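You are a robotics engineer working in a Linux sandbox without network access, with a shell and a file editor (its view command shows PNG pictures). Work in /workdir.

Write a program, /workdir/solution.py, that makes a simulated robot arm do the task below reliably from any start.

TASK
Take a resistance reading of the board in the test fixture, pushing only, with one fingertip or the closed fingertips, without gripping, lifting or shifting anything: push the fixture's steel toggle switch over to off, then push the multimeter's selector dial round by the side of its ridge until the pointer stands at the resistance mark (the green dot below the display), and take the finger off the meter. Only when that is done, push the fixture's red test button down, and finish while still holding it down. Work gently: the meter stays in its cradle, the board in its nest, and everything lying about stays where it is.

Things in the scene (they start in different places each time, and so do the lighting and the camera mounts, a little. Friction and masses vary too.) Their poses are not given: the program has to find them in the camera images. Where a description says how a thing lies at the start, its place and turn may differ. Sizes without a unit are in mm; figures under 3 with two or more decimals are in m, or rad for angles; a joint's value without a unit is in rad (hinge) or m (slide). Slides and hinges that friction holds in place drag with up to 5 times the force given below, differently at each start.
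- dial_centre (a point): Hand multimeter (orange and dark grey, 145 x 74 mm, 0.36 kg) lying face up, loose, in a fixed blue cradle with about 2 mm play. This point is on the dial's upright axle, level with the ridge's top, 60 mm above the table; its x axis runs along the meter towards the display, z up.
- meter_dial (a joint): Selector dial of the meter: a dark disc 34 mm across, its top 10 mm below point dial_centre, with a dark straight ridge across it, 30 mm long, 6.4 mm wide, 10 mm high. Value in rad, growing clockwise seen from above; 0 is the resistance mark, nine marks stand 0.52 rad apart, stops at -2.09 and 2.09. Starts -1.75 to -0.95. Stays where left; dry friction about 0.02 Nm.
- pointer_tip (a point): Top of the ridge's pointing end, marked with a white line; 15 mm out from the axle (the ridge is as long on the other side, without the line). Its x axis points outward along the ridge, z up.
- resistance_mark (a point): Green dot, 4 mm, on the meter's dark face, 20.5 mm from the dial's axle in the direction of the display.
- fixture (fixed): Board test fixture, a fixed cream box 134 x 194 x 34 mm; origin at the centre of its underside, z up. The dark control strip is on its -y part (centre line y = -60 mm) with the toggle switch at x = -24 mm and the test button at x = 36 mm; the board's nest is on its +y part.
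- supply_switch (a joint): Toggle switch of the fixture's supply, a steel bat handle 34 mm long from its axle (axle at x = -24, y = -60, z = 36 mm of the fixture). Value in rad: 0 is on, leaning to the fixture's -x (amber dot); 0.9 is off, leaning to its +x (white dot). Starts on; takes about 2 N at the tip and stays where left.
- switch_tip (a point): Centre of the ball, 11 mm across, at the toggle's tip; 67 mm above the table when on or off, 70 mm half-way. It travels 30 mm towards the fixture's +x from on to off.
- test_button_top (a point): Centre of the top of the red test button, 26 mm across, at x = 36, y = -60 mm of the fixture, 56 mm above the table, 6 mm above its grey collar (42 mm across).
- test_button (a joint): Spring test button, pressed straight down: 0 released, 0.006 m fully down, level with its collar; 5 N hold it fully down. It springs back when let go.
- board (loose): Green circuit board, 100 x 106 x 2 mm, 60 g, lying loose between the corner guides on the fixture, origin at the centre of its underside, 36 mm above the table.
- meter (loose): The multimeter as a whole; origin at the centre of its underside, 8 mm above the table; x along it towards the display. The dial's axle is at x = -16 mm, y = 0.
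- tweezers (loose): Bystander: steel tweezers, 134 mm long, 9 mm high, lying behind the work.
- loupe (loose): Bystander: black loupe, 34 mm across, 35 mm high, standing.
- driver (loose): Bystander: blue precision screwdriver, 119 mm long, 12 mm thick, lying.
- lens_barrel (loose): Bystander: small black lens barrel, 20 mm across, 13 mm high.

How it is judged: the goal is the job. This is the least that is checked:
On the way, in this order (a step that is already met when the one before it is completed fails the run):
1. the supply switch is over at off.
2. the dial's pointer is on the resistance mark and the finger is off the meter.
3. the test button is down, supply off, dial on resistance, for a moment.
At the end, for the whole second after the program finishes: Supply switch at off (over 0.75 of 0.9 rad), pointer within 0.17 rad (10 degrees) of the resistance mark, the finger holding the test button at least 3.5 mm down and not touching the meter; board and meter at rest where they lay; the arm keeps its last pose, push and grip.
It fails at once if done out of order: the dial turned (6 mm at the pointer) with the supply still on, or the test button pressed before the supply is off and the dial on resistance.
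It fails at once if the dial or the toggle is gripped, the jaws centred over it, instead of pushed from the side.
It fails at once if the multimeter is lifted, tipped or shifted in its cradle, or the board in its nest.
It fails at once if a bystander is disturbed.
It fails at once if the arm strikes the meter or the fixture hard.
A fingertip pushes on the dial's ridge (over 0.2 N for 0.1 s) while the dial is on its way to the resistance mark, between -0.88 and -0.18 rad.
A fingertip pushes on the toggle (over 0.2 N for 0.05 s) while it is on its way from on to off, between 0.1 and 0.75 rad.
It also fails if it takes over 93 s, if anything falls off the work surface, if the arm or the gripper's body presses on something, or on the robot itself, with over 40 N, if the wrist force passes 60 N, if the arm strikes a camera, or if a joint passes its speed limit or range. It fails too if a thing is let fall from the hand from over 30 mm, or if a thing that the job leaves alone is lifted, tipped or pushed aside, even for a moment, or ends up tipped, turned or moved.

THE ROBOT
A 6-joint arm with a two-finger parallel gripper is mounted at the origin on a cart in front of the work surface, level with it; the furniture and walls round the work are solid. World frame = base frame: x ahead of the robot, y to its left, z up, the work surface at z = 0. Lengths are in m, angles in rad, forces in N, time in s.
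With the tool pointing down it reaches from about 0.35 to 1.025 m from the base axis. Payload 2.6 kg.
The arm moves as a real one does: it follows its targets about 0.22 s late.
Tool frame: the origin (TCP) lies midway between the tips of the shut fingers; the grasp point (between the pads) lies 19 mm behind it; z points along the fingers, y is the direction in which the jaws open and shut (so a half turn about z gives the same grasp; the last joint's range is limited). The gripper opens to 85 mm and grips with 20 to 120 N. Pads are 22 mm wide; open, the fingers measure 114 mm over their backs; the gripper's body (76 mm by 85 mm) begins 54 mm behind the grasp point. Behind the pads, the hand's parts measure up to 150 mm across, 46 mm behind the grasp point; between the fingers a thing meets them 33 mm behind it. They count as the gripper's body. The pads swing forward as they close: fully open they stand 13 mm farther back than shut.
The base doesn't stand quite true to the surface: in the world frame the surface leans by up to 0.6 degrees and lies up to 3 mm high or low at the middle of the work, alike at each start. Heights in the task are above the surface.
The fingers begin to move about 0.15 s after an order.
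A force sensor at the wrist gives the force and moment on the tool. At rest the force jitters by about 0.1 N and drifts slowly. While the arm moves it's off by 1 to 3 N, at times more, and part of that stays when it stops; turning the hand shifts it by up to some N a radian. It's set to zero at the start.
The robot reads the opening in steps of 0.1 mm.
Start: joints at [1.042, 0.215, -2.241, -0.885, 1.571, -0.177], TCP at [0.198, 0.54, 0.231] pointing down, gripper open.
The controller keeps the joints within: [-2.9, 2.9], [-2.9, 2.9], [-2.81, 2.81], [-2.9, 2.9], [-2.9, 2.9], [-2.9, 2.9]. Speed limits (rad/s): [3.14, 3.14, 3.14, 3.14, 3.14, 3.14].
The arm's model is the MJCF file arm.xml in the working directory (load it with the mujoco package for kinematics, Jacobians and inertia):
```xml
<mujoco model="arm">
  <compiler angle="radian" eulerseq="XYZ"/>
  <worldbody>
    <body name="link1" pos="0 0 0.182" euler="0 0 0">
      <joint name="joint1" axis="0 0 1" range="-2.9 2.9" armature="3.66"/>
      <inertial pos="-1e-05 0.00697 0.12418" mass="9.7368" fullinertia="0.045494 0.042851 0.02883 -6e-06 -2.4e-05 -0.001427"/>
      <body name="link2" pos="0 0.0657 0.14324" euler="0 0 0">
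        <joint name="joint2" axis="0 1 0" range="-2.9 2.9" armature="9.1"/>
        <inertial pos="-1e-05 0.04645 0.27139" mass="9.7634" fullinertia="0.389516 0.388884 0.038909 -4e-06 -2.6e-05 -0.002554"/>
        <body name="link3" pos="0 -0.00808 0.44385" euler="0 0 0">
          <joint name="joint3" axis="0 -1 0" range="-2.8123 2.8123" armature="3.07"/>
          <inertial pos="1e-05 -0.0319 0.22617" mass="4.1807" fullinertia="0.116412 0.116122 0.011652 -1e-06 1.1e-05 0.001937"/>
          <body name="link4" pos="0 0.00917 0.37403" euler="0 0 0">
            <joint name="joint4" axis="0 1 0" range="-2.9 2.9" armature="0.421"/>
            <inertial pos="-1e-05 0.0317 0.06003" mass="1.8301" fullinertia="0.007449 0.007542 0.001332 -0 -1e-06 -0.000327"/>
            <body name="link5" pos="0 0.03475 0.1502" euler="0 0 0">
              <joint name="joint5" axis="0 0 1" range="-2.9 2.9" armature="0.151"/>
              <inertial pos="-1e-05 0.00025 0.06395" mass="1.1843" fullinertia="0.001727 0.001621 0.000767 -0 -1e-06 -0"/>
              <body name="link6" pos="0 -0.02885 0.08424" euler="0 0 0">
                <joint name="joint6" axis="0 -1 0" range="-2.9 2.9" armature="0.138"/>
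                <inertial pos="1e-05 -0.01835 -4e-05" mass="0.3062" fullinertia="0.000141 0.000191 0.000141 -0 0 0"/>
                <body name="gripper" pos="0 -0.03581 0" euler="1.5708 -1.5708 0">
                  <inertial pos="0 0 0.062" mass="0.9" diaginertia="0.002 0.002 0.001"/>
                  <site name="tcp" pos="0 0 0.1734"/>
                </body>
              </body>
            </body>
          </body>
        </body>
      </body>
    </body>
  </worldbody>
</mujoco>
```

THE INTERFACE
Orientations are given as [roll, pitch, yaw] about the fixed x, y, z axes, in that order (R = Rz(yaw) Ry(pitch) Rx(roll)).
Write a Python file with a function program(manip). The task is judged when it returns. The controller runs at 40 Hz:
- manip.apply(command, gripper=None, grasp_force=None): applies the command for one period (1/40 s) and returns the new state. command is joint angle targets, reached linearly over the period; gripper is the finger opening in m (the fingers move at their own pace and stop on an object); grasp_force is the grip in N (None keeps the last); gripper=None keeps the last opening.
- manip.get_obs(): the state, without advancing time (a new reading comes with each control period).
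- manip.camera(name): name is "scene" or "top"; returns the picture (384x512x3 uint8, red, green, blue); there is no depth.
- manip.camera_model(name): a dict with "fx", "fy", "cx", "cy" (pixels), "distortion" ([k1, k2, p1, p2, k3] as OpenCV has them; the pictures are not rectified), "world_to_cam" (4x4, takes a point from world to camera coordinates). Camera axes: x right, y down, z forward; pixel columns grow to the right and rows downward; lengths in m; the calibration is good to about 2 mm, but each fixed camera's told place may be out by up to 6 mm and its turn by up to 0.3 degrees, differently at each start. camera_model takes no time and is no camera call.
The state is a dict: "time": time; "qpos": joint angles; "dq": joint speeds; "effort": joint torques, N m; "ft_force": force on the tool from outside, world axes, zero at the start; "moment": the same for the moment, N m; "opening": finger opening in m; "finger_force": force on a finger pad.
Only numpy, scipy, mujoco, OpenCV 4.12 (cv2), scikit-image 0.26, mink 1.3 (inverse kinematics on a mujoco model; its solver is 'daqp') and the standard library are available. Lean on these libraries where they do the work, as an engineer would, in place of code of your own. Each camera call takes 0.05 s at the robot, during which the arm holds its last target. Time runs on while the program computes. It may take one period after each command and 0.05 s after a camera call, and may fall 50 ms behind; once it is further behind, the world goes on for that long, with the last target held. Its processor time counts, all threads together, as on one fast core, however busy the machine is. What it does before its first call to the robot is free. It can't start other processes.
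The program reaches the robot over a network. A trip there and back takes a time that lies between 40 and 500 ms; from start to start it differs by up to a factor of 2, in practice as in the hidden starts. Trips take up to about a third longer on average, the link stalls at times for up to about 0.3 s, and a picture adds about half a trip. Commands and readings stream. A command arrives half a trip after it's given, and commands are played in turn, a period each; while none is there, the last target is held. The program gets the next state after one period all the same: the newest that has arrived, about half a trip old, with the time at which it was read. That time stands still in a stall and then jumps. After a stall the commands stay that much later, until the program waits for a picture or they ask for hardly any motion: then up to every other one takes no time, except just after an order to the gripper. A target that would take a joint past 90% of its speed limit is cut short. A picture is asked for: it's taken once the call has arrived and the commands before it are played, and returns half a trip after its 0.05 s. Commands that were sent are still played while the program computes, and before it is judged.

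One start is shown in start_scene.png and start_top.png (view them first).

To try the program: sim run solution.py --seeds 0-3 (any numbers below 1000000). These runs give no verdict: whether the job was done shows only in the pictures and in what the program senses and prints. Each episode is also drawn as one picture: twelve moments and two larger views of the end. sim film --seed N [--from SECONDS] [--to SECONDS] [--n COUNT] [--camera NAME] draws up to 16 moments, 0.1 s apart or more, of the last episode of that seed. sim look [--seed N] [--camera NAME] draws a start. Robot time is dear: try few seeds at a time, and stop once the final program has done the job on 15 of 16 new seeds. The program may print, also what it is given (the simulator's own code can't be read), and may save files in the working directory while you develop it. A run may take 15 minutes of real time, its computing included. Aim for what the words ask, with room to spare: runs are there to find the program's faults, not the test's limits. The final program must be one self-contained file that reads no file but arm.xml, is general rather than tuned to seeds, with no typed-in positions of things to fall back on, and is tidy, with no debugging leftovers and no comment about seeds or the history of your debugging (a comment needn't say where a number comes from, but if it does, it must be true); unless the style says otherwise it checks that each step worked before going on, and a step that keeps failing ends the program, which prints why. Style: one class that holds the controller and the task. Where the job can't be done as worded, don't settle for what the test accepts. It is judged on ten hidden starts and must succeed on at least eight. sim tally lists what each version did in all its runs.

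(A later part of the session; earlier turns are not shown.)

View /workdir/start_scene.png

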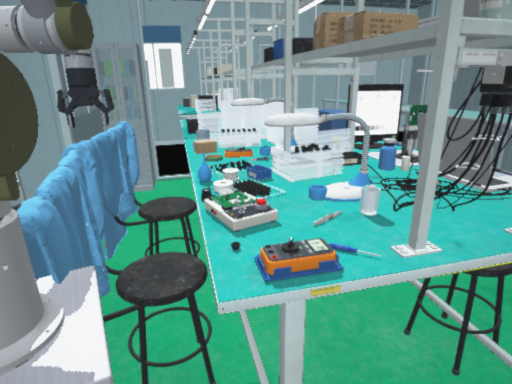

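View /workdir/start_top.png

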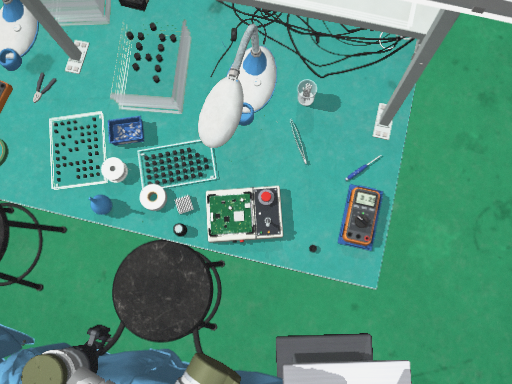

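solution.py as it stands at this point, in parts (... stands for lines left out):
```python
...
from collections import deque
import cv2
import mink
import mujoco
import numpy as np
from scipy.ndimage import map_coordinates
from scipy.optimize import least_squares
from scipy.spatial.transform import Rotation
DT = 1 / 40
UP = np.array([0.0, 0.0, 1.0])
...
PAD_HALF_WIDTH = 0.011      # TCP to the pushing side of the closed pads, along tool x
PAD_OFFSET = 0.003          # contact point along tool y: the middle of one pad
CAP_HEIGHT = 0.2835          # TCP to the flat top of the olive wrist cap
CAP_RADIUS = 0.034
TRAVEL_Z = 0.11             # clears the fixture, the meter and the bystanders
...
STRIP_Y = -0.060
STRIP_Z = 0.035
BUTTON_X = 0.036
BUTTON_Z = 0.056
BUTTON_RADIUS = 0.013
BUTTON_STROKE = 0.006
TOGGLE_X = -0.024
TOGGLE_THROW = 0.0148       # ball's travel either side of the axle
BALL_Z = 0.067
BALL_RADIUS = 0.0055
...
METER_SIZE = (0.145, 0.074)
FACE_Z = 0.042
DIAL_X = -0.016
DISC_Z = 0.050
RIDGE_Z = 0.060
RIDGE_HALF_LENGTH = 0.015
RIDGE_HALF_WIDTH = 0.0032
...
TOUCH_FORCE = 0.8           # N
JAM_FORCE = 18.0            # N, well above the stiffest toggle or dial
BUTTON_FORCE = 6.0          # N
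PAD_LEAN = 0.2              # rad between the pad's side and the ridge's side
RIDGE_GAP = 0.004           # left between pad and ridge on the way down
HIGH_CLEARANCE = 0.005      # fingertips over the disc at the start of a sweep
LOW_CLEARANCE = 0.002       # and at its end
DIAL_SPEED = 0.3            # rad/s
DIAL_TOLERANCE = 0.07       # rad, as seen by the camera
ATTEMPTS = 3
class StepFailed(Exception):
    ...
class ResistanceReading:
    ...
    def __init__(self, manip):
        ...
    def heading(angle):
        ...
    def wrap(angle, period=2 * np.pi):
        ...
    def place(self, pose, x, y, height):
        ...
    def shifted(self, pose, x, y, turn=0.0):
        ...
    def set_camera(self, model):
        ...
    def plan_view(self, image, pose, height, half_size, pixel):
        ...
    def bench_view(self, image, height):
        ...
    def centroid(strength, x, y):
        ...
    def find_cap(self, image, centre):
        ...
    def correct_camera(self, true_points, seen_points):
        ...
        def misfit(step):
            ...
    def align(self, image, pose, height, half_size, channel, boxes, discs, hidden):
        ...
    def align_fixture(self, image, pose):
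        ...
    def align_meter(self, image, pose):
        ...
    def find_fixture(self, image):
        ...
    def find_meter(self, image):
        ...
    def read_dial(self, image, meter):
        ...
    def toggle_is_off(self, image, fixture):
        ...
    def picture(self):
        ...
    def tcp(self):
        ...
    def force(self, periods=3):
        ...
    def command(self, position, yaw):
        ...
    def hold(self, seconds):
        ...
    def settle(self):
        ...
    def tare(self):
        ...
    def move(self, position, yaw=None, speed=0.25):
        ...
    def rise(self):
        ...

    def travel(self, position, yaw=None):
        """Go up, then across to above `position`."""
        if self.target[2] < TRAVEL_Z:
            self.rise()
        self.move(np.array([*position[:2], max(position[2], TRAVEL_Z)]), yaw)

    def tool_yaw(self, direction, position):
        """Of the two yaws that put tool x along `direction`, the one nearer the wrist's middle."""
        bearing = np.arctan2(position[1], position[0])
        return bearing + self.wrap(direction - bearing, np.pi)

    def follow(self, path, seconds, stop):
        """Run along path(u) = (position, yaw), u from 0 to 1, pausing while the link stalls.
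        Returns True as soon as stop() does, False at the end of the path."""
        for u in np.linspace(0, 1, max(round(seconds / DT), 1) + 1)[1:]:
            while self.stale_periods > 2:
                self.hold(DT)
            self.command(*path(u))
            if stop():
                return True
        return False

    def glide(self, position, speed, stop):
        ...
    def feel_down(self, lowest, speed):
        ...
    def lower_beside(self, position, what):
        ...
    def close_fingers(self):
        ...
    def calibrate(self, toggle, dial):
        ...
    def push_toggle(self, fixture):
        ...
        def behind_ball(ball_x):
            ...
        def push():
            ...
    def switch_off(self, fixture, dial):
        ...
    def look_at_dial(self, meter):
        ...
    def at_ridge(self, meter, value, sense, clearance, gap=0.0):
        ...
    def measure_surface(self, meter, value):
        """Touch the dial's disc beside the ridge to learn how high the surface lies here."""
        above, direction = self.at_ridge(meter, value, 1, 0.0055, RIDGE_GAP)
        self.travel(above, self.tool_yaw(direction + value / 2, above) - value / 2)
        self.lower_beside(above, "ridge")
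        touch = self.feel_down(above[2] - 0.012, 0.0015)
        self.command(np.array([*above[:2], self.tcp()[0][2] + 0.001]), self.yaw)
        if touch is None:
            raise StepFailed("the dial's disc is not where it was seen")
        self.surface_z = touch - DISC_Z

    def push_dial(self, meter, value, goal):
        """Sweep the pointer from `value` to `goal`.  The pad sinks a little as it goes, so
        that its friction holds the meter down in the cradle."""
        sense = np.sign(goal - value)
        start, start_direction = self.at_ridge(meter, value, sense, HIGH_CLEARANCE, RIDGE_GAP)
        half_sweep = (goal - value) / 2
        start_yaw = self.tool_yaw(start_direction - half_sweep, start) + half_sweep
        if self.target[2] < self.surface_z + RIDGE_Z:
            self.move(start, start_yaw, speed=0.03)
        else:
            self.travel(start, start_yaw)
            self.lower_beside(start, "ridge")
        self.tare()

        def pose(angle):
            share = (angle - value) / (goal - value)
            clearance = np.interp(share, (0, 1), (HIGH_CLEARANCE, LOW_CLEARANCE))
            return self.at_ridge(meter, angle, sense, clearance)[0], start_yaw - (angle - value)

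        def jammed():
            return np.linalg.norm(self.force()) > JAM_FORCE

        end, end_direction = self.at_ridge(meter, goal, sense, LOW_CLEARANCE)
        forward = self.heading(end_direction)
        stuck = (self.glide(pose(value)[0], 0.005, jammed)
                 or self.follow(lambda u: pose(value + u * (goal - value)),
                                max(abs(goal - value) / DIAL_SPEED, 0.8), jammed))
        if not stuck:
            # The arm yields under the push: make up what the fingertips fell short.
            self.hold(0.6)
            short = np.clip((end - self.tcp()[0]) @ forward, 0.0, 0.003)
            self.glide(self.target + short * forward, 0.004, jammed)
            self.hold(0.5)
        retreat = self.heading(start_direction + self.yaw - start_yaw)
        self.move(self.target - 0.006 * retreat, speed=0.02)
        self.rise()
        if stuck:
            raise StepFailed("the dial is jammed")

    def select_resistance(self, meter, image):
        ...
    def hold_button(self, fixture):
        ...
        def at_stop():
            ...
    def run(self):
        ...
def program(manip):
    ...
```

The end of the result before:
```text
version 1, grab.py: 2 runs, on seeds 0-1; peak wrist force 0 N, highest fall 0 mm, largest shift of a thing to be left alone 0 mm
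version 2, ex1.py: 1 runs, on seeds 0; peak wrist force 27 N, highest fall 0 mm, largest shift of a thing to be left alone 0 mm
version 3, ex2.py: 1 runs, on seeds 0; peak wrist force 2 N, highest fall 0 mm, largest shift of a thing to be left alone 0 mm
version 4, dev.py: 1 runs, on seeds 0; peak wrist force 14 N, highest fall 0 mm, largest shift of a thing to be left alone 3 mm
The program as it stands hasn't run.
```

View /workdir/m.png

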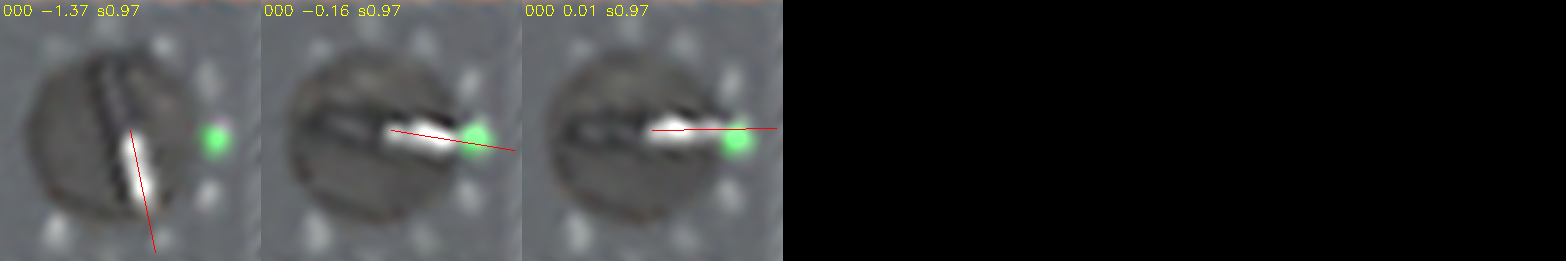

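```bash
cd /workdir; cat solution.py > ex3.py; cat >> ex3.py <<'E'

def program(manip):
    s=ResistanceReading(manip); s.close_fingers(); im=s.picture(); f,m=s.find_fixture(im),s.find_meter(im)
    s.calibrate(s.place(f, TOGGLE_X - 0.03, STRIP_Y, BALL_Z),s.place(m, DIAL_X, 0.0, RIDGE_Z))
    s.surface_z=-.0023; f=s.find_fixture(im); print(f, s.align_fixture(im,f))
    for x,y,a in((-.067,-.075,0),(.067,-.075,np.pi),(0,-.097,np.pi/2)):
        d=s.heading(f[2]+a); e=s.place(f,x,y,.027)-d*.011
        s.travel(e-d*.005,s.tool_yaw(f[2]+a,e)); s.lower_beside(e-d*.005,'x'); s.tare()
        s.glide(e+d*.005,.0015,lambda:-s.force(2)@d>1.); print(x,y,'late by',round((s.tcp()[0]-e)@d*1e3,2),s.force())
        s.move(e-d*.005); s.hold(.3)
    s.rise()
E
sim run ex3.py --seeds 0-1
```

```text
seed 0: ran (41.1 s)
  peaks (forces smoothed over 0.04 s; joint_speed as a share of its limit): {'wrist_N': 4.49, 'joint_speed': 0.43}
  printed:
    cal [-0.0004 -0.0002  0.0046  0.     -0.0057 -0.0029] [ 0.01  0.21 -0.04 -0.09 -0.08 -0.2   0.11  0.07]
    [0.57142038 0.22770629 0.01304488] (array([0.57084653, 0.22756826, 0.01305596]), 0.9242023324450218)
    -0.067 -0.075 late by 0.95 [-1.02905578 -0.1527432   0.29111345]
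    0.067 -0.075 late by -0.92 [ 0.95334463  0.03443265 -0.20697211]
    0 -0.097 late by -0.18 [ 0.05601318 -0.98145568 -0.23918732]
seed 1: ran (41.33 s)
  peaks (forces smoothed over 0.04 s; joint_speed as a share of its limit): {'wrist_N': 5.83, 'joint_speed': 0.43}
  printed:
    cal [-0.0014 -0.0043  0.0014 -0.0012  0.0014 -0.0005] [-0.02  0.08 -0.12 -0.07  0.14 -0.03  0.04  0.  ]
    [ 0.47948707  0.15188229 -0.31540331] (array([ 0.47905186,  0.15198954, -0.3154224 ]), 0.9486887499555967)
    -0.067 -0.075 late by 0.47 [-1.0290662   0.27896105  0.69271474]
    0.067 -0.075 late by -0.31 [ 1.11825661 -0.0843841  -1.08827893]
    0 -0.097 late by -0.5 [-0.17019582 -0.96462523  0.14802171]
seed 0 drawn, picture: /workdir/pics/film_7_0.png
seed 1 drawn, picture: /workdir/pics/film_7_1.png
2 run
```

```bash
cd /workdir; python - <<'E'
s=open('solution.py').read()
a=s.index("    def tool_yaw");b=s.index("    def follow")
s=s[:a]+'''    def tool_yaw(self, direction, position, sweep=0.0):
        """The nearest yaw that puts tool x along `direction`, either way round, and leaves
        the last joint room to turn on by `sweep`."""
        bearing = np.arctan2(position[1], position[0])
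        yaws = bearing + self.wrap(direction - bearing, np.pi) + np.pi * np.array([-1, 0, 1])
        usable = yaws[np.maximum(np.abs(yaws - bearing), np.abs(yaws + sweep - bearing)) < 2.6]
        return usable[np.abs(usable - self.yaw).argmin()]

'''+s[b:]
s=s.replace("self.tool_yaw(direction + value / 2, above) - value / 2","self.tool_yaw(direction, above, value)")
s=s.replace('''        half_sweep = (goal - value) / 2
        start_yaw = self.tool_yaw(start_direction - half_sweep, start) + half_sweep
''','''        start_yaw = self.tool_yaw(start_direction, start, value - goal)
''')
s=s.replace('''        self.move(self.target - 0.006 * retreat, speed=0.02)
''','''        self.move(self.target - 0.006 * retreat, speed=0.02)
        self.hold(0.3)
''')
open('solution.py','w').write(s)
E
cat solution.py tail.py > dev.py; sim run dev.py --seeds 1-3
cat > dl.py <<'E'
import sys,pickle,numpy as np,glob
np.set_printoptions(suppress=True,linewidth=200)
for f in sorted(glob.glob('data/r_*'))[int(sys.argv[1]):]:
  d=pickle.load(open(f,'rb'));print(f,d['met'])
  L=[l for l in d['log'] if 'push_dial' in l[5] and ('follow' in l[5] or l[5].startswith('hold<push'))and 'lower' not in l[5]]
  L=[l for l in L if l[0]<L[0][0]+float(sys.argv[3])]
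  k=int(sys.argv[2])
  for i in range(0,len(L)-k,k):
    t,c,y,p,_,n,dq=L[i];F=np.mean([l[4] for l in L[i:i+k]],0);R=np.array([[np.cos(y),np.sin(y),0],[-np.sin(y),np.cos(y),0],[0,0,1]])
    print('%.2f'%t,(p*1e3).round(1),(R@(c-p)*1e3).round(1),'%.2f'%y,(R@F).round(1),'mu %.2f'%(np.hypot(*F[:2])/(3.53+F[2])))
E
python dl.py -3 6 7.5
```

```text
seed 1: ran (76.88 s)
  peaks (forces smoothed over 0.04 s; joint_speed as a share of its limit): {'wrist_N': 32.59, 'joint_speed': 0.3}
  printed:
    cal [-0.0014 -0.0043  0.0014 -0.0012  0.0014 -0.0005] [-0.02  0.08 -0.12 -0.07  0.14 -0.03  0.04  0.  ]
    tog [8.50000e-03 1.50000e-03 9.36520e+00 8.54417e+01]
    tog [ 1.55000e-02 -5.00000e-04  9.55758e+01  8.74135e+01]
    supply switch is off
    push_dial [ 0.5501 -0.0608 -0.0108] [-1.339  0.   ] surf -2.97
    pointer is -0.375 rad from the resistance mark (np.float64(-0.34445076329573193), np.float64(-0.10179768732476235), np.float64(0.006650003410502517), np.float32(90.58641)) [ 2.14525538 -1.98612397  1.26663491] 53.6
    push_dial [ 0.5523 -0.0628 -0.0095] [-0.375  0.   ] surf -2.97
    pointer is -0.130 rad from the resistance mark (np.float64(-0.14103024586218202), np.float64(0.03830124125588741), np.float64(0.007080719348249225), np.float32(135.93103)) [ 0.0003644  -0.01822363  0.33551859] 64.7667
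    push_dial [ 0.5523 -0.0628 -0.0092] [-0.13  0.  ] surf -2.97
    pointer is -0.131 rad from the resistance mark (np.float64(-0.14188459703363476), np.float64(0.03477366266642812), np.float64(0.007069219703954652), np.float32(135.7956)) [-0.01188807  0.01678456 -0.08277711] 75.35
    Stopped the pointer does not come to rest on the resistance mark
seed 2: ran (77.47 s)
  peaks (forces smoothed over 0.04 s; joint_speed as a share of its limit): {'wrist_N': 36.19, 'joint_speed': 0.39}
  printed:
    cal [ 0.0014 -0.0018  0.0019  0.0006 -0.0041 -0.004 ] [ 0.01  0.07 -0.12 -0.03  0.04 -0.09  0.09  0.07]
    tog [8.50000e-03 1.00000e-03 2.59510e+00 7.63333e+01]
    tog [1.500000e-02 1.000000e-03 1.258003e+02 7.949930e+01]
    supply switch is off
    push_dial [ 0.4544 -0.0068 -0.5102] [-1.575  0.   ] surf -2.31
    pointer is -0.473 rad from the resistance mark (np.float64(-0.4829063397637202), np.float64(0.03242311390652741), np.float64(0.006716377009108164), np.float32(162.64099)) [ 0.29003583 -2.37316238  3.26489386] 53.7083
    push_dial [ 0.4547 -0.0092 -0.507 ] [-0.473  0.   ] surf -2.31
    pointer is -0.099 rad from the resistance mark (np.float64(-0.08996802644493133), np.float64(-0.029984668249150248), np.float64(0.007377199269514013), np.float32(157.97154)) [ 0.01039558 -0.01533404  0.34581468] 65.3833
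    push_dial [ 0.4547 -0.0092 -0.5066] [-0.099  0.   ] surf -2.31
    pointer is -0.096 rad from the resistance mark (np.float64(-0.08927605160170674), np.float64(-0.021194917284993897), np.float64(0.007397585861235764), np.float32(156.0257)) [ 0.00165905 -0.00757859  0.06311992] 75.9667
    Stopped the pointer does not come to rest on the resistance mark
seed 3: ran (64.03 s)
  peaks (forces smoothed over 0.04 s; joint_speed as a share of its limit): {'wrist_N': 21.64, 'joint_speed': 0.41}
  printed:
    cal [-0.002   0.0023 -0.0007  0.0013 -0.004  -0.0041] [ 0.05  0.06 -0.01  0.1  -0.11 -0.04  0.05 -0.15]
    tog [1.500000e-02 0.000000e+00 7.883650e+01 1.171249e+02]
    supply switch is off
    push_dial [ 0.5781  0.0191 -0.0803] [-1.207  0.   ] surf -3.41
    pointer is -0.191 rad from the resistance mark (np.float64(-0.19858227372270484), np.float64(0.02611132985815412), np.float64(0.008226333668398915), np.float32(143.01741)) [ 0.82670743 -2.1345609   3.6197477 ] 42.1417
    push_dial [ 0.5789  0.017  -0.0766] [-0.191  0.   ] surf -3.41
    pointer is +0.031 rad from the resistance mark (np.float64(0.04644252552466752), np.float64(-0.05228502636187704), np.float64(0.008883428937195927), np.float32(164.15483)) [-0.02242801  0.00540663 -0.14899968] 52.6667
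    holding the test button 6.1 mm down with 9.4 N
seed 1 drawn, picture: /workdir/pics/film_10_1.png
seed 2 drawn, picture: /workdir/pics/film_10_2.png
seed 3 drawn, picture: /workdir/pics/film_10_3.png
3 run
data/r_001.pkl [ 0.57893016  0.01696048 -0.07664115]
33.07 [551.9  41.9  51.6] [0.1 0.  0. ] -0.64 [-0.1  0.2  0.1] mu 0.06
33.21 [551.9  41.9  51.6] [0.9 0.  0. ] -0.64 [-0.1  0.2  0.1] mu 0.06
33.37 [551.9  41.9  51.5] [1.7 0.  0.1] -0.64 [ 0.  -0.  -0.1] mu 0.01
33.52 [552.7  41.3  51.6] [ 1.4 -0.  -0.1] -0.64 [-0.1  0.1 -0.2] mu 0.04
33.66 [553.3  40.9  51.7] [ 1.4 -0.  -0.1] -0.64 [-0.3  0.3 -0.3] mu 0.13
33.81 [553.9  40.5  51.8] [ 1.4 -0.  -0.2] -0.64 [-0.2  0.4 -0.3] mu 0.14
33.96 [554.5  40.   51.8] [ 1.2  0.6 -0.3] -0.68 [-0.1  0.1 -0.2] mu 0.06
34.12 [555.3  39.7  51.9] [ 0.9  1.2 -0.5] -0.73 [ 0.   0.3 -0. ] mu 0.08
34.27 [556.2  39.6  52.1] [ 0.6  1.4 -0.8] -0.77 [-0.8  0.  -0.2] mu 0.24
34.41 [556.9  39.7  52. ] [ 0.6  1.7 -0.9] -0.82 [-1.2 -0.1 -0.5] mu 0.40
34.56 [558.   39.5  52.3] [ 0.1  1.7 -1.2] -0.86 [-0.9 -0.2 -1. ] mu 0.36
34.71 [559.1  39.4  52.4] [-0.2  1.8 -1.5] -0.91 [-1.6 -0.7 -1.1] mu 0.69
34.86 [559.8  39.3  52.4] [-0.3  2.  -1.6] -0.95 [-2.  -0.9 -1.1] mu 0.93
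35.02 [560.7  39.4  52.4] [-0.4  2.  -1.7] -1.00 [-2.6 -1.3 -1.6] mu 1.52
35.17 [561.6  39.2  52.5] [-0.6  2.  -1.9] -1.04 [-2.4 -1.6 -2.1] mu 2.06
35.31 [562.6  39.2  52.7] [-0.7  1.9 -2.2] -1.09 [-2.7 -1.3 -1.5] mu 1.52
35.47 [563.6  39.1  52.5] [-0.8  1.8 -2.2] -1.13 [-2.8 -1.  -1.4] mu 1.38
35.62 [564.6  39.1  52.5] [-0.8  1.6 -2.2] -1.18 [-2.5 -0.8 -1. ] mu 1.06
35.77 [565.7  39.   52.2] [-0.8  1.4 -2. ] -1.22 [-2.4 -1.3  0.7] mu 0.66
35.91 [566.7  39.2  51.6] [-0.5  1.1 -1.6] -1.27 [-1.8 -1.1  1.5] mu 0.41
36.07 [567.4  39.7  50.8] [ 0.3  1.1 -0.9] -1.31 [-1.6 -0.6  1.3] mu 0.34
36.22 [567.9  40.   50.3] [ 0.8  1.2 -0.5] -1.36 [-2.  -0.9  1.8] mu 0.41
36.36 [568.6  40.1  50.1] [ 1.2  1.4 -0.4] -1.40 [-2.  -1.2  2.1] mu 0.41
36.52 [569.5  40.   49.9] [ 1.4  1.4 -0.3] -1.45 [-2.2 -1.3  2.4] mu 0.44
36.67 [570.3  39.9  49.8] [ 1.7  1.4 -0.3] -1.49 [-2.2 -1.2  2.2] mu 0.44
36.82 [571.1  39.8  49.6] [ 2.   1.5 -0.3] -1.54 [-2.1 -1.1  2.3] mu 0.41
36.97 [571.9  39.8  49.5] [ 2.4  1.6 -0.2] -1.58 [-2.1 -0.9  2.4] mu 0.39
37.12 [572.6  39.6  49.4] [ 2.6  1.7 -0.3] -1.63 [-3.3 -0.9  2.6] mu 0.56
37.27 [573.6  38.8  49.4] [ 2.4  1.5 -0.4] -1.67 [-4.8 -0.1  3.2] mu 0.70
37.42 [574.7  38.   49.5] [ 2.1  1.2 -0.6] -1.72 [-5.5  1.   3.1] mu 0.84
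37.57 [575.7  37.1  49.5] [ 1.9  1.  -0.7] -1.76 [-5.4  1.3  2.6] mu 0.90
37.72 [576.6  36.4  49.6] [ 1.9  0.8 -0.9] -1.81 [-5.5  1.6  2.8] mu 0.91
37.87 [577.4  35.7  49.6] [ 1.9  0.7 -1. ] -1.85 [-5.9  1.7  2.6] mu 1.01
38.01 [578.1  35.1  49.5] [ 1.4 -0.2 -0.9] -1.85 [-5.3  1.9  2.9] mu 0.87
38.17 [578.6  34.3  49.5] [ 0.8 -0.9 -0.9] -1.85 [-4.3  1.8  3. ] mu 0.70
38.32 [578.7  33.8  49.5] [ 0.4 -1.1 -0.9] -1.85 [-3.9  1.8  3.3] mu 0.63
38.46 [578.6  33.6  49.4] [ 0.1 -1.1 -0.8] -1.85 [-3.5  2.   3.4] mu 0.58
38.62 [578.3  33.5  49. ] [ 0.  -0.8 -0.4] -1.85 [-3.3  1.8  3.1] mu 0.58
38.77 [578.3  33.4  48.9] [-0.  -0.8 -0.3] -1.85 [-3.2  2.1  2.9] mu 0.59
38.92 [578.3  33.4  48.9] [-0.1 -0.8 -0.3] -1.85 [-2.8  1.6  2.3] mu 0.56
39.52 [576.6  34.2  47.5] [-5.7  1.   1.1] -1.85 [ 0.  -0.8  0.1] mu 0.23
data/r_002.pkl [ 0.55226031 -0.06282041 -0.009214  ]
43.59 [520.  -41.2  52.1] [ 0.1 -0.4 -0.1] -0.44 [0.1 0.  0. ] mu 0.04
43.75 [520.  -41.2  52.1] [ 0.8 -0.4 -0.1] -0.44 [ 0.3  0.1 -0. ] mu 0.10
43.91 [519.8 -41.4  51.9] [ 1.7 -0.2  0.1] -0.44 [ 0.2 -0.3  0.3] mu 0.11
44.05 [519.7 -41.7  51.7] [2.4 0.1 0.4] -0.44 [ 0.1 -0.2  0.3] mu 0.07
44.21 [521.  -42.2  51.9] [1.8 0.1 0.1] -0.44 [ 0.  -0.1 -0.1] mu 0.03
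44.35 [521.8 -42.6  52. ] [1.7 0.1 0.1] -0.44 [-0.1 -0.1  0.1] mu 0.05
44.50 [522.5 -42.9  52. ] [ 1.4  0.7 -0. ] -0.48 [ 0.4 -0.2 -0.2] mu 0.13
44.65 [523.2 -43.2  52. ] [ 1.1  1.4 -0.2] -0.53 [ 0.1 -0.2 -0.3] mu 0.07
44.81 [524.1 -43.4  52. ] [ 0.6  2.  -0.3] -0.57 [-0.1 -0.1  0.2] mu 0.05
44.94 [524.6 -43.4  52. ] [ 0.6  2.4 -0.3] -0.61 [-1.1  0.1  0.1] mu 0.30
45.11 [525.6 -43.7  52. ] [ 0.   2.9 -0.5] -0.66 [-1.2 -0.   0.2] mu 0.32
45.24 [526.3 -43.8  52.1] [-0.3  3.2 -0.6] -0.70 [-1.1 -0.1  0.1] mu 0.32
45.40 [527.2 -43.5  52.1] [-0.4  3.2 -0.8] -0.75 [-2.  -1.1  0.3] mu 0.60
45.54 [527.7 -43.2  51.9] [-0.2  3.4 -0.7] -0.79 [-3.3 -2.5  1.2] mu 0.88
45.69 [528.3 -42.9  51.8] [ 0.   3.5 -0.6] -0.84 [-4.9 -3.8  2.2] mu 1.08
45.85 [528.9 -42.5  51.7] [ 0.3  3.6 -0.6] -0.88 [-6.2 -4.4  3. ] mu 1.17
46.00 [529.7 -42.2  51.7] [ 0.3  3.5 -0.7] -0.93 [-6.6 -4.2  2.7] mu 1.25
46.15 [530.7 -41.9  51.7] [ 0.3  3.4 -0.8] -0.97 [-6.5 -4.3  2.6] mu 1.28
46.31 [531.7 -41.7  51.7] [ 0.2  3.2 -1. ] -1.02 [-6.8 -4.2  2.3] mu 1.37
46.46 [532.7 -41.6  51.8] [ 0.2  3.1 -1.1] -1.06 [-6.8 -4.5  2.1] mu 1.44
46.60 [533.6 -41.5  51.8] [ 0.2  3.  -1.3] -1.11 [-6.9 -4.3  1.7] mu 1.54
46.75 [534.5 -41.4  51.8] [ 0.3  2.9 -1.4] -1.15 [-6.9 -3.9  1.3] mu 1.65
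46.90 [535.5 -41.4  51.9] [ 0.3  2.8 -1.6] -1.20 [-7.3 -4.1  1.2] mu 1.80
47.05 [536.5 -41.5  52. ] [ 0.3  2.6 -1.7] -1.24 [-7.4 -4.   0.5] mu 2.10
47.21 [537.5 -41.5  52. ] [ 0.3  2.5 -1.9] -1.29 [-7.5 -4.1  0.4] mu 2.18
47.35 [538.4 -41.6  52.1] [ 0.3  2.4 -2.1] -1.33 [-7.3 -4.   0.2] mu 2.25
47.50 [539.4 -41.8  52.2] [ 0.4  2.3 -2.2] -1.38 [-7.4 -3.6 -0.5] mu 2.75
47.65 [540.4 -42.   52.2] [ 0.4  2.1 -2.4] -1.42 [-7.8 -4.  -0.5] mu 2.86
47.80 [541.4 -42.3  52.4] [ 0.4  2.  -2.7] -1.47 [-7.6 -4.1 -0.1] mu 2.52
47.95 [542.3 -42.5  52.3] [ 0.5  1.8 -2.7] -1.51 [-7.4 -4.   0.6] mu 2.05
48.10 [543.3 -42.8  52.3] [ 0.6  1.7 -2.7] -1.56 [-7.1 -4.2  0.5] mu 2.07
48.25 [544.2 -43.   52.2] [ 0.8  1.6 -2.8] -1.60 [-6.9 -4.6  0.8] mu 1.93
48.40 [545.1 -43.3  52.2] [ 1.   1.5 -2.9] -1.65 [-6.8 -4.8  1. ] mu 1.85
48.55 [545.9 -43.5  52.2] [ 1.3  1.4 -2.9] -1.69 [-6.4 -5.2  1. ] mu 1.83
48.70 [546.7 -43.8  52.1] [ 1.6  1.4 -3. ] -1.74 [-6.4 -5.1  1.3] mu 1.70
48.85 [547.5 -44.   52.1] [ 2.   1.4 -3. ] -1.78 [-5.8 -5.2  1.6] mu 1.53
49.00 [548.3 -44.2  52. ] [ 1.9  0.6 -3. ] -1.78 [-6.  -4.6  1.4] mu 1.53
49.15 [548.9 -44.4  52. ] [ 1.9  0.  -3. ] -1.78 [-6.2 -4.8  1.4] mu 1.60
49.30 [549.1 -44.5  52. ] [ 1.8 -0.2 -3. ] -1.78 [-5.9 -4.6  1.1] mu 1.64
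49.45 [549.2 -44.5  52. ] [ 1.8 -0.3 -3. ] -1.78 [-5.9 -4.6  1.1] mu 1.61
49.60 [549.2 -44.5  52. ] [ 2.4 -0.3 -3. ] -1.78 [-6.  -4.6  1.1] mu 1.64
49.76 [549.2 -44.5  52. ] [ 3.1 -0.3 -3. ] -1.78 [-5.9 -4.6  1.2] mu 1.58
49.90 [549.2 -44.5  52. ] [ 3.6 -0.3 -3. ] -1.78 [-6.7 -4.7  1.3] mu 1.68
50.05 [549.2 -44.9  52. ] [ 3.3 -0.4 -3. ] -1.78 [-7.4 -4.2  1.3] mu 1.77
50.20 [549.3 -45.2  52.1] [ 3.  -0.5 -3. ] -1.78 [-7.6 -3.6  1.1] mu 1.80
50.35 [549.3 -45.3  52.1] [ 2.9 -0.6 -3.1] -1.78 [-7.3 -3.5  1.2] mu 1.73
data/r_003.pkl [ 0.45466395 -0.00922425 -0.50662375]
42.53 [431.6  23.1  52.7] [ 0. -0. -0.] -0.71 [ 0.2  0.  -0.1] mu 0.04
42.68 [431.5  23.1  52.7] [ 0.8  0.  -0. ] -0.71 [ 0.  -0.1 -0.2] mu 0.04
42.83 [431.4  22.9  52.6] [1.6 0.2 0.1] -0.71 [ 0.1 -0.3 -0.3] mu 0.09
42.98 [431.2  22.7  52.5] [2.3 0.5 0.2] -0.71 [-0.2 -0.2 -0.3] mu 0.08
43.13 [430.9  22.3  52.3] [3.1 1.  0.4] -0.71 [-0.1 -0.  -0.4] mu 0.02
43.28 [432.   21.8  52.4] [2.6 0.7 0.3] -0.71 [ 0.1  0.1 -0.4] mu 0.02
43.43 [433.3  21.1  52.6] [1.7 1.  0. ] -0.74 [-0.1  0.3 -0.2] mu 0.08
43.58 [434.3  20.8  52.6] [ 1.2  1.5 -0.1] -0.79 [-0.2  0.1 -0.3] mu 0.06
43.73 [435.2  20.6  52.6] [ 0.9  1.7 -0.1] -0.83 [-1.1  0.1  0.1] mu 0.29
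43.80 [435.5  20.6  52.5] [ 1.1  2.3 -0.1] -0.88 [-1.3 -0.   0. ] mu 0.37
44.02 [437.   20.4  52.4] [ 0.1  1.5 -0.1] -0.89 [-1.3 -0.2  0.1] mu 0.35
44.18 [437.4  20.3  52.4] [ 0.2  1.9 -0.1] -0.93 [-1.7 -0.4  0.3] mu 0.46
44.33 [437.8  20.4  52.3] [ 0.4  2.3 -0.1] -0.98 [-2.4 -1.4  1.2] mu 0.60
44.48 [438.4  20.8  52.2] [ 0.9  2.4 -0.1] -1.02 [-3.  -2.9  1.6] mu 0.81
44.63 [439.   21.3  52. ] [ 1.3  2.4 -0. ] -1.07 [-4.3 -3.9  2.3] mu 0.99
44.78 [439.7  21.6  51.8] [1.7 2.5 0.1] -1.11 [-5.1 -5.3  3.6] mu 1.04
44.93 [440.5  21.8  51.8] [1.9 2.6 0.1] -1.16 [-5.3 -5.   3. ] mu 1.11
45.08 [441.4  21.9  51.6] [2.1 2.5 0.1] -1.20 [-6.  -4.8  3.5] mu 1.08
45.23 [442.4  21.9  51.6] [2.1 2.5 0.1] -1.25 [-6.2 -5.2  4. ] mu 1.08
45.38 [443.4  21.9  51.6] [ 2.2  2.4 -0. ] -1.29 [-6.2 -5.   4. ] mu 1.06
45.49 [444.1  21.8  51.6] [ 2.3  2.7 -0.1] -1.34 [-5.9 -5.1  4.1] mu 1.02
45.68 [445.3  21.6  51.5] [ 2.1  2.2 -0.1] -1.37 [-6.  -5.   4.4] mu 0.98
45.83 [446.2  21.5  51.5] [ 2.2  2.2 -0.1] -1.42 [-5.5 -5.1  4. ] mu 1.00
45.98 [447.   21.1  51.3] [ 2.2  2.3 -0. ] -1.46 [-5.  -4.5  2.6] mu 1.10
46.13 [447.9  21.2  51.1] [2.6 2.4 0. ] -1.51 [-5.5 -4.9  3.2] mu 1.10
46.28 [448.7  21.1  51.1] [2.8 2.5 0. ] -1.55 [-5.5 -5.3  3.2] mu 1.14
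46.43 [449.5  20.9  51. ] [ 3.   2.5 -0. ] -1.60 [-4.9 -5.   2.7] mu 1.13
46.58 [450.4  20.8  50.9] [ 3.4  2.6 -0. ] -1.64 [-5.1 -5.3  2.6] mu 1.21
46.73 [451.1  20.7  50.8] [ 3.7  2.7 -0. ] -1.69 [-4.9 -5.5  3.2] mu 1.11
46.88 [451.8  20.5  50.8] [ 4.   2.9 -0.1] -1.73 [-4.4 -5.3  3.1] mu 1.04
47.03 [452.6  20.4  50.7] [ 4.4  3.1 -0.1] -1.78 [-4.8 -5.4  2.5] mu 1.21
47.18 [453.3  20.1  50.6] [ 4.7  3.3 -0.1] -1.82 [-5.4 -5.7  2.9] mu 1.21
47.33 [454.1  19.7  50.6] [ 4.8  3.4 -0.2] -1.87 [-5.2 -5.7  3.4] mu 1.12
47.48 [454.9  19.   50.6] [ 4.8  3.5 -0.2] -1.91 [-5.3 -5.9  3.7] mu 1.10
47.63 [455.6  18.4  50.6] [ 4.7  3.6 -0.3] -1.96 [-5.1 -6.   3.8] mu 1.08
47.78 [456.2  17.6  50.5] [ 4.6  3.7 -0.3] -2.00 [-5.1 -6.   4. ] mu 1.05
47.93 [456.9  16.9  50.5] [ 4.6  3.8 -0.4] -2.05 [-5.1 -6.   4. ] mu 1.05
48.08 [457.6  16.3  50.5] [ 4.7  3.8 -0.5] -2.09 [-5.5 -5.7  4. ] mu 1.05
48.23 [458.2  15.6  50.5] [ 4.8  3.9 -0.6] -2.14 [-6.1 -5.6  3.9] mu 1.11
48.38 [458.9  14.8  50.5] [ 4.9  3.9 -0.7] -2.18 [-6.6 -5.5  4.1] mu 1.12
48.53 [459.5  14.1  50.6] [ 4.9  3.9 -0.8] -2.23 [-7.1 -5.5  3.6] mu 1.27
48.67 [460.1  13.3  50.6] [ 5.   4.  -0.9] -2.27 [-7.8 -5.4  3.5] mu 1.35
48.83 [460.7  12.5  50.6] [ 4.8  3.1 -0.9] -2.28 [-8.3 -5.   3.4] mu 1.40
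48.98 [461.2  11.6  50.7] [ 4.6  2.2 -1. ] -2.28 [-8.5 -4.3  3.1] mu 1.44
49.13 [461.5  11.1  50.7] [ 4.4  1.7 -1. ] -2.28 [-8.5 -3.6  2.8] mu 1.46
49.28 [461.6  11.   50.7] [ 4.3  1.5 -1. ] -2.28 [-8.4 -3.4  2.5] mu 1.49
49.43 [461.6  10.9  50.7] [ 4.7  1.5 -1. ] -2.28 [-8.3 -3.4  2.5] mu 1.49
49.58 [461.6  10.8  50.7] [ 5.3  1.4 -1. ] -2.28 [-8.9 -3.4  2.6] mu 1.55
49.73 [461.7  10.5  50.7] [ 5.7  1.1 -1. ] -2.28 [-9.4 -3.3  2.3] mu 1.70
49.88 [461.8  10.1  50.8] [ 6.   0.8 -1.1] -2.28 [-9.5 -2.8  2.5] mu 1.65
```

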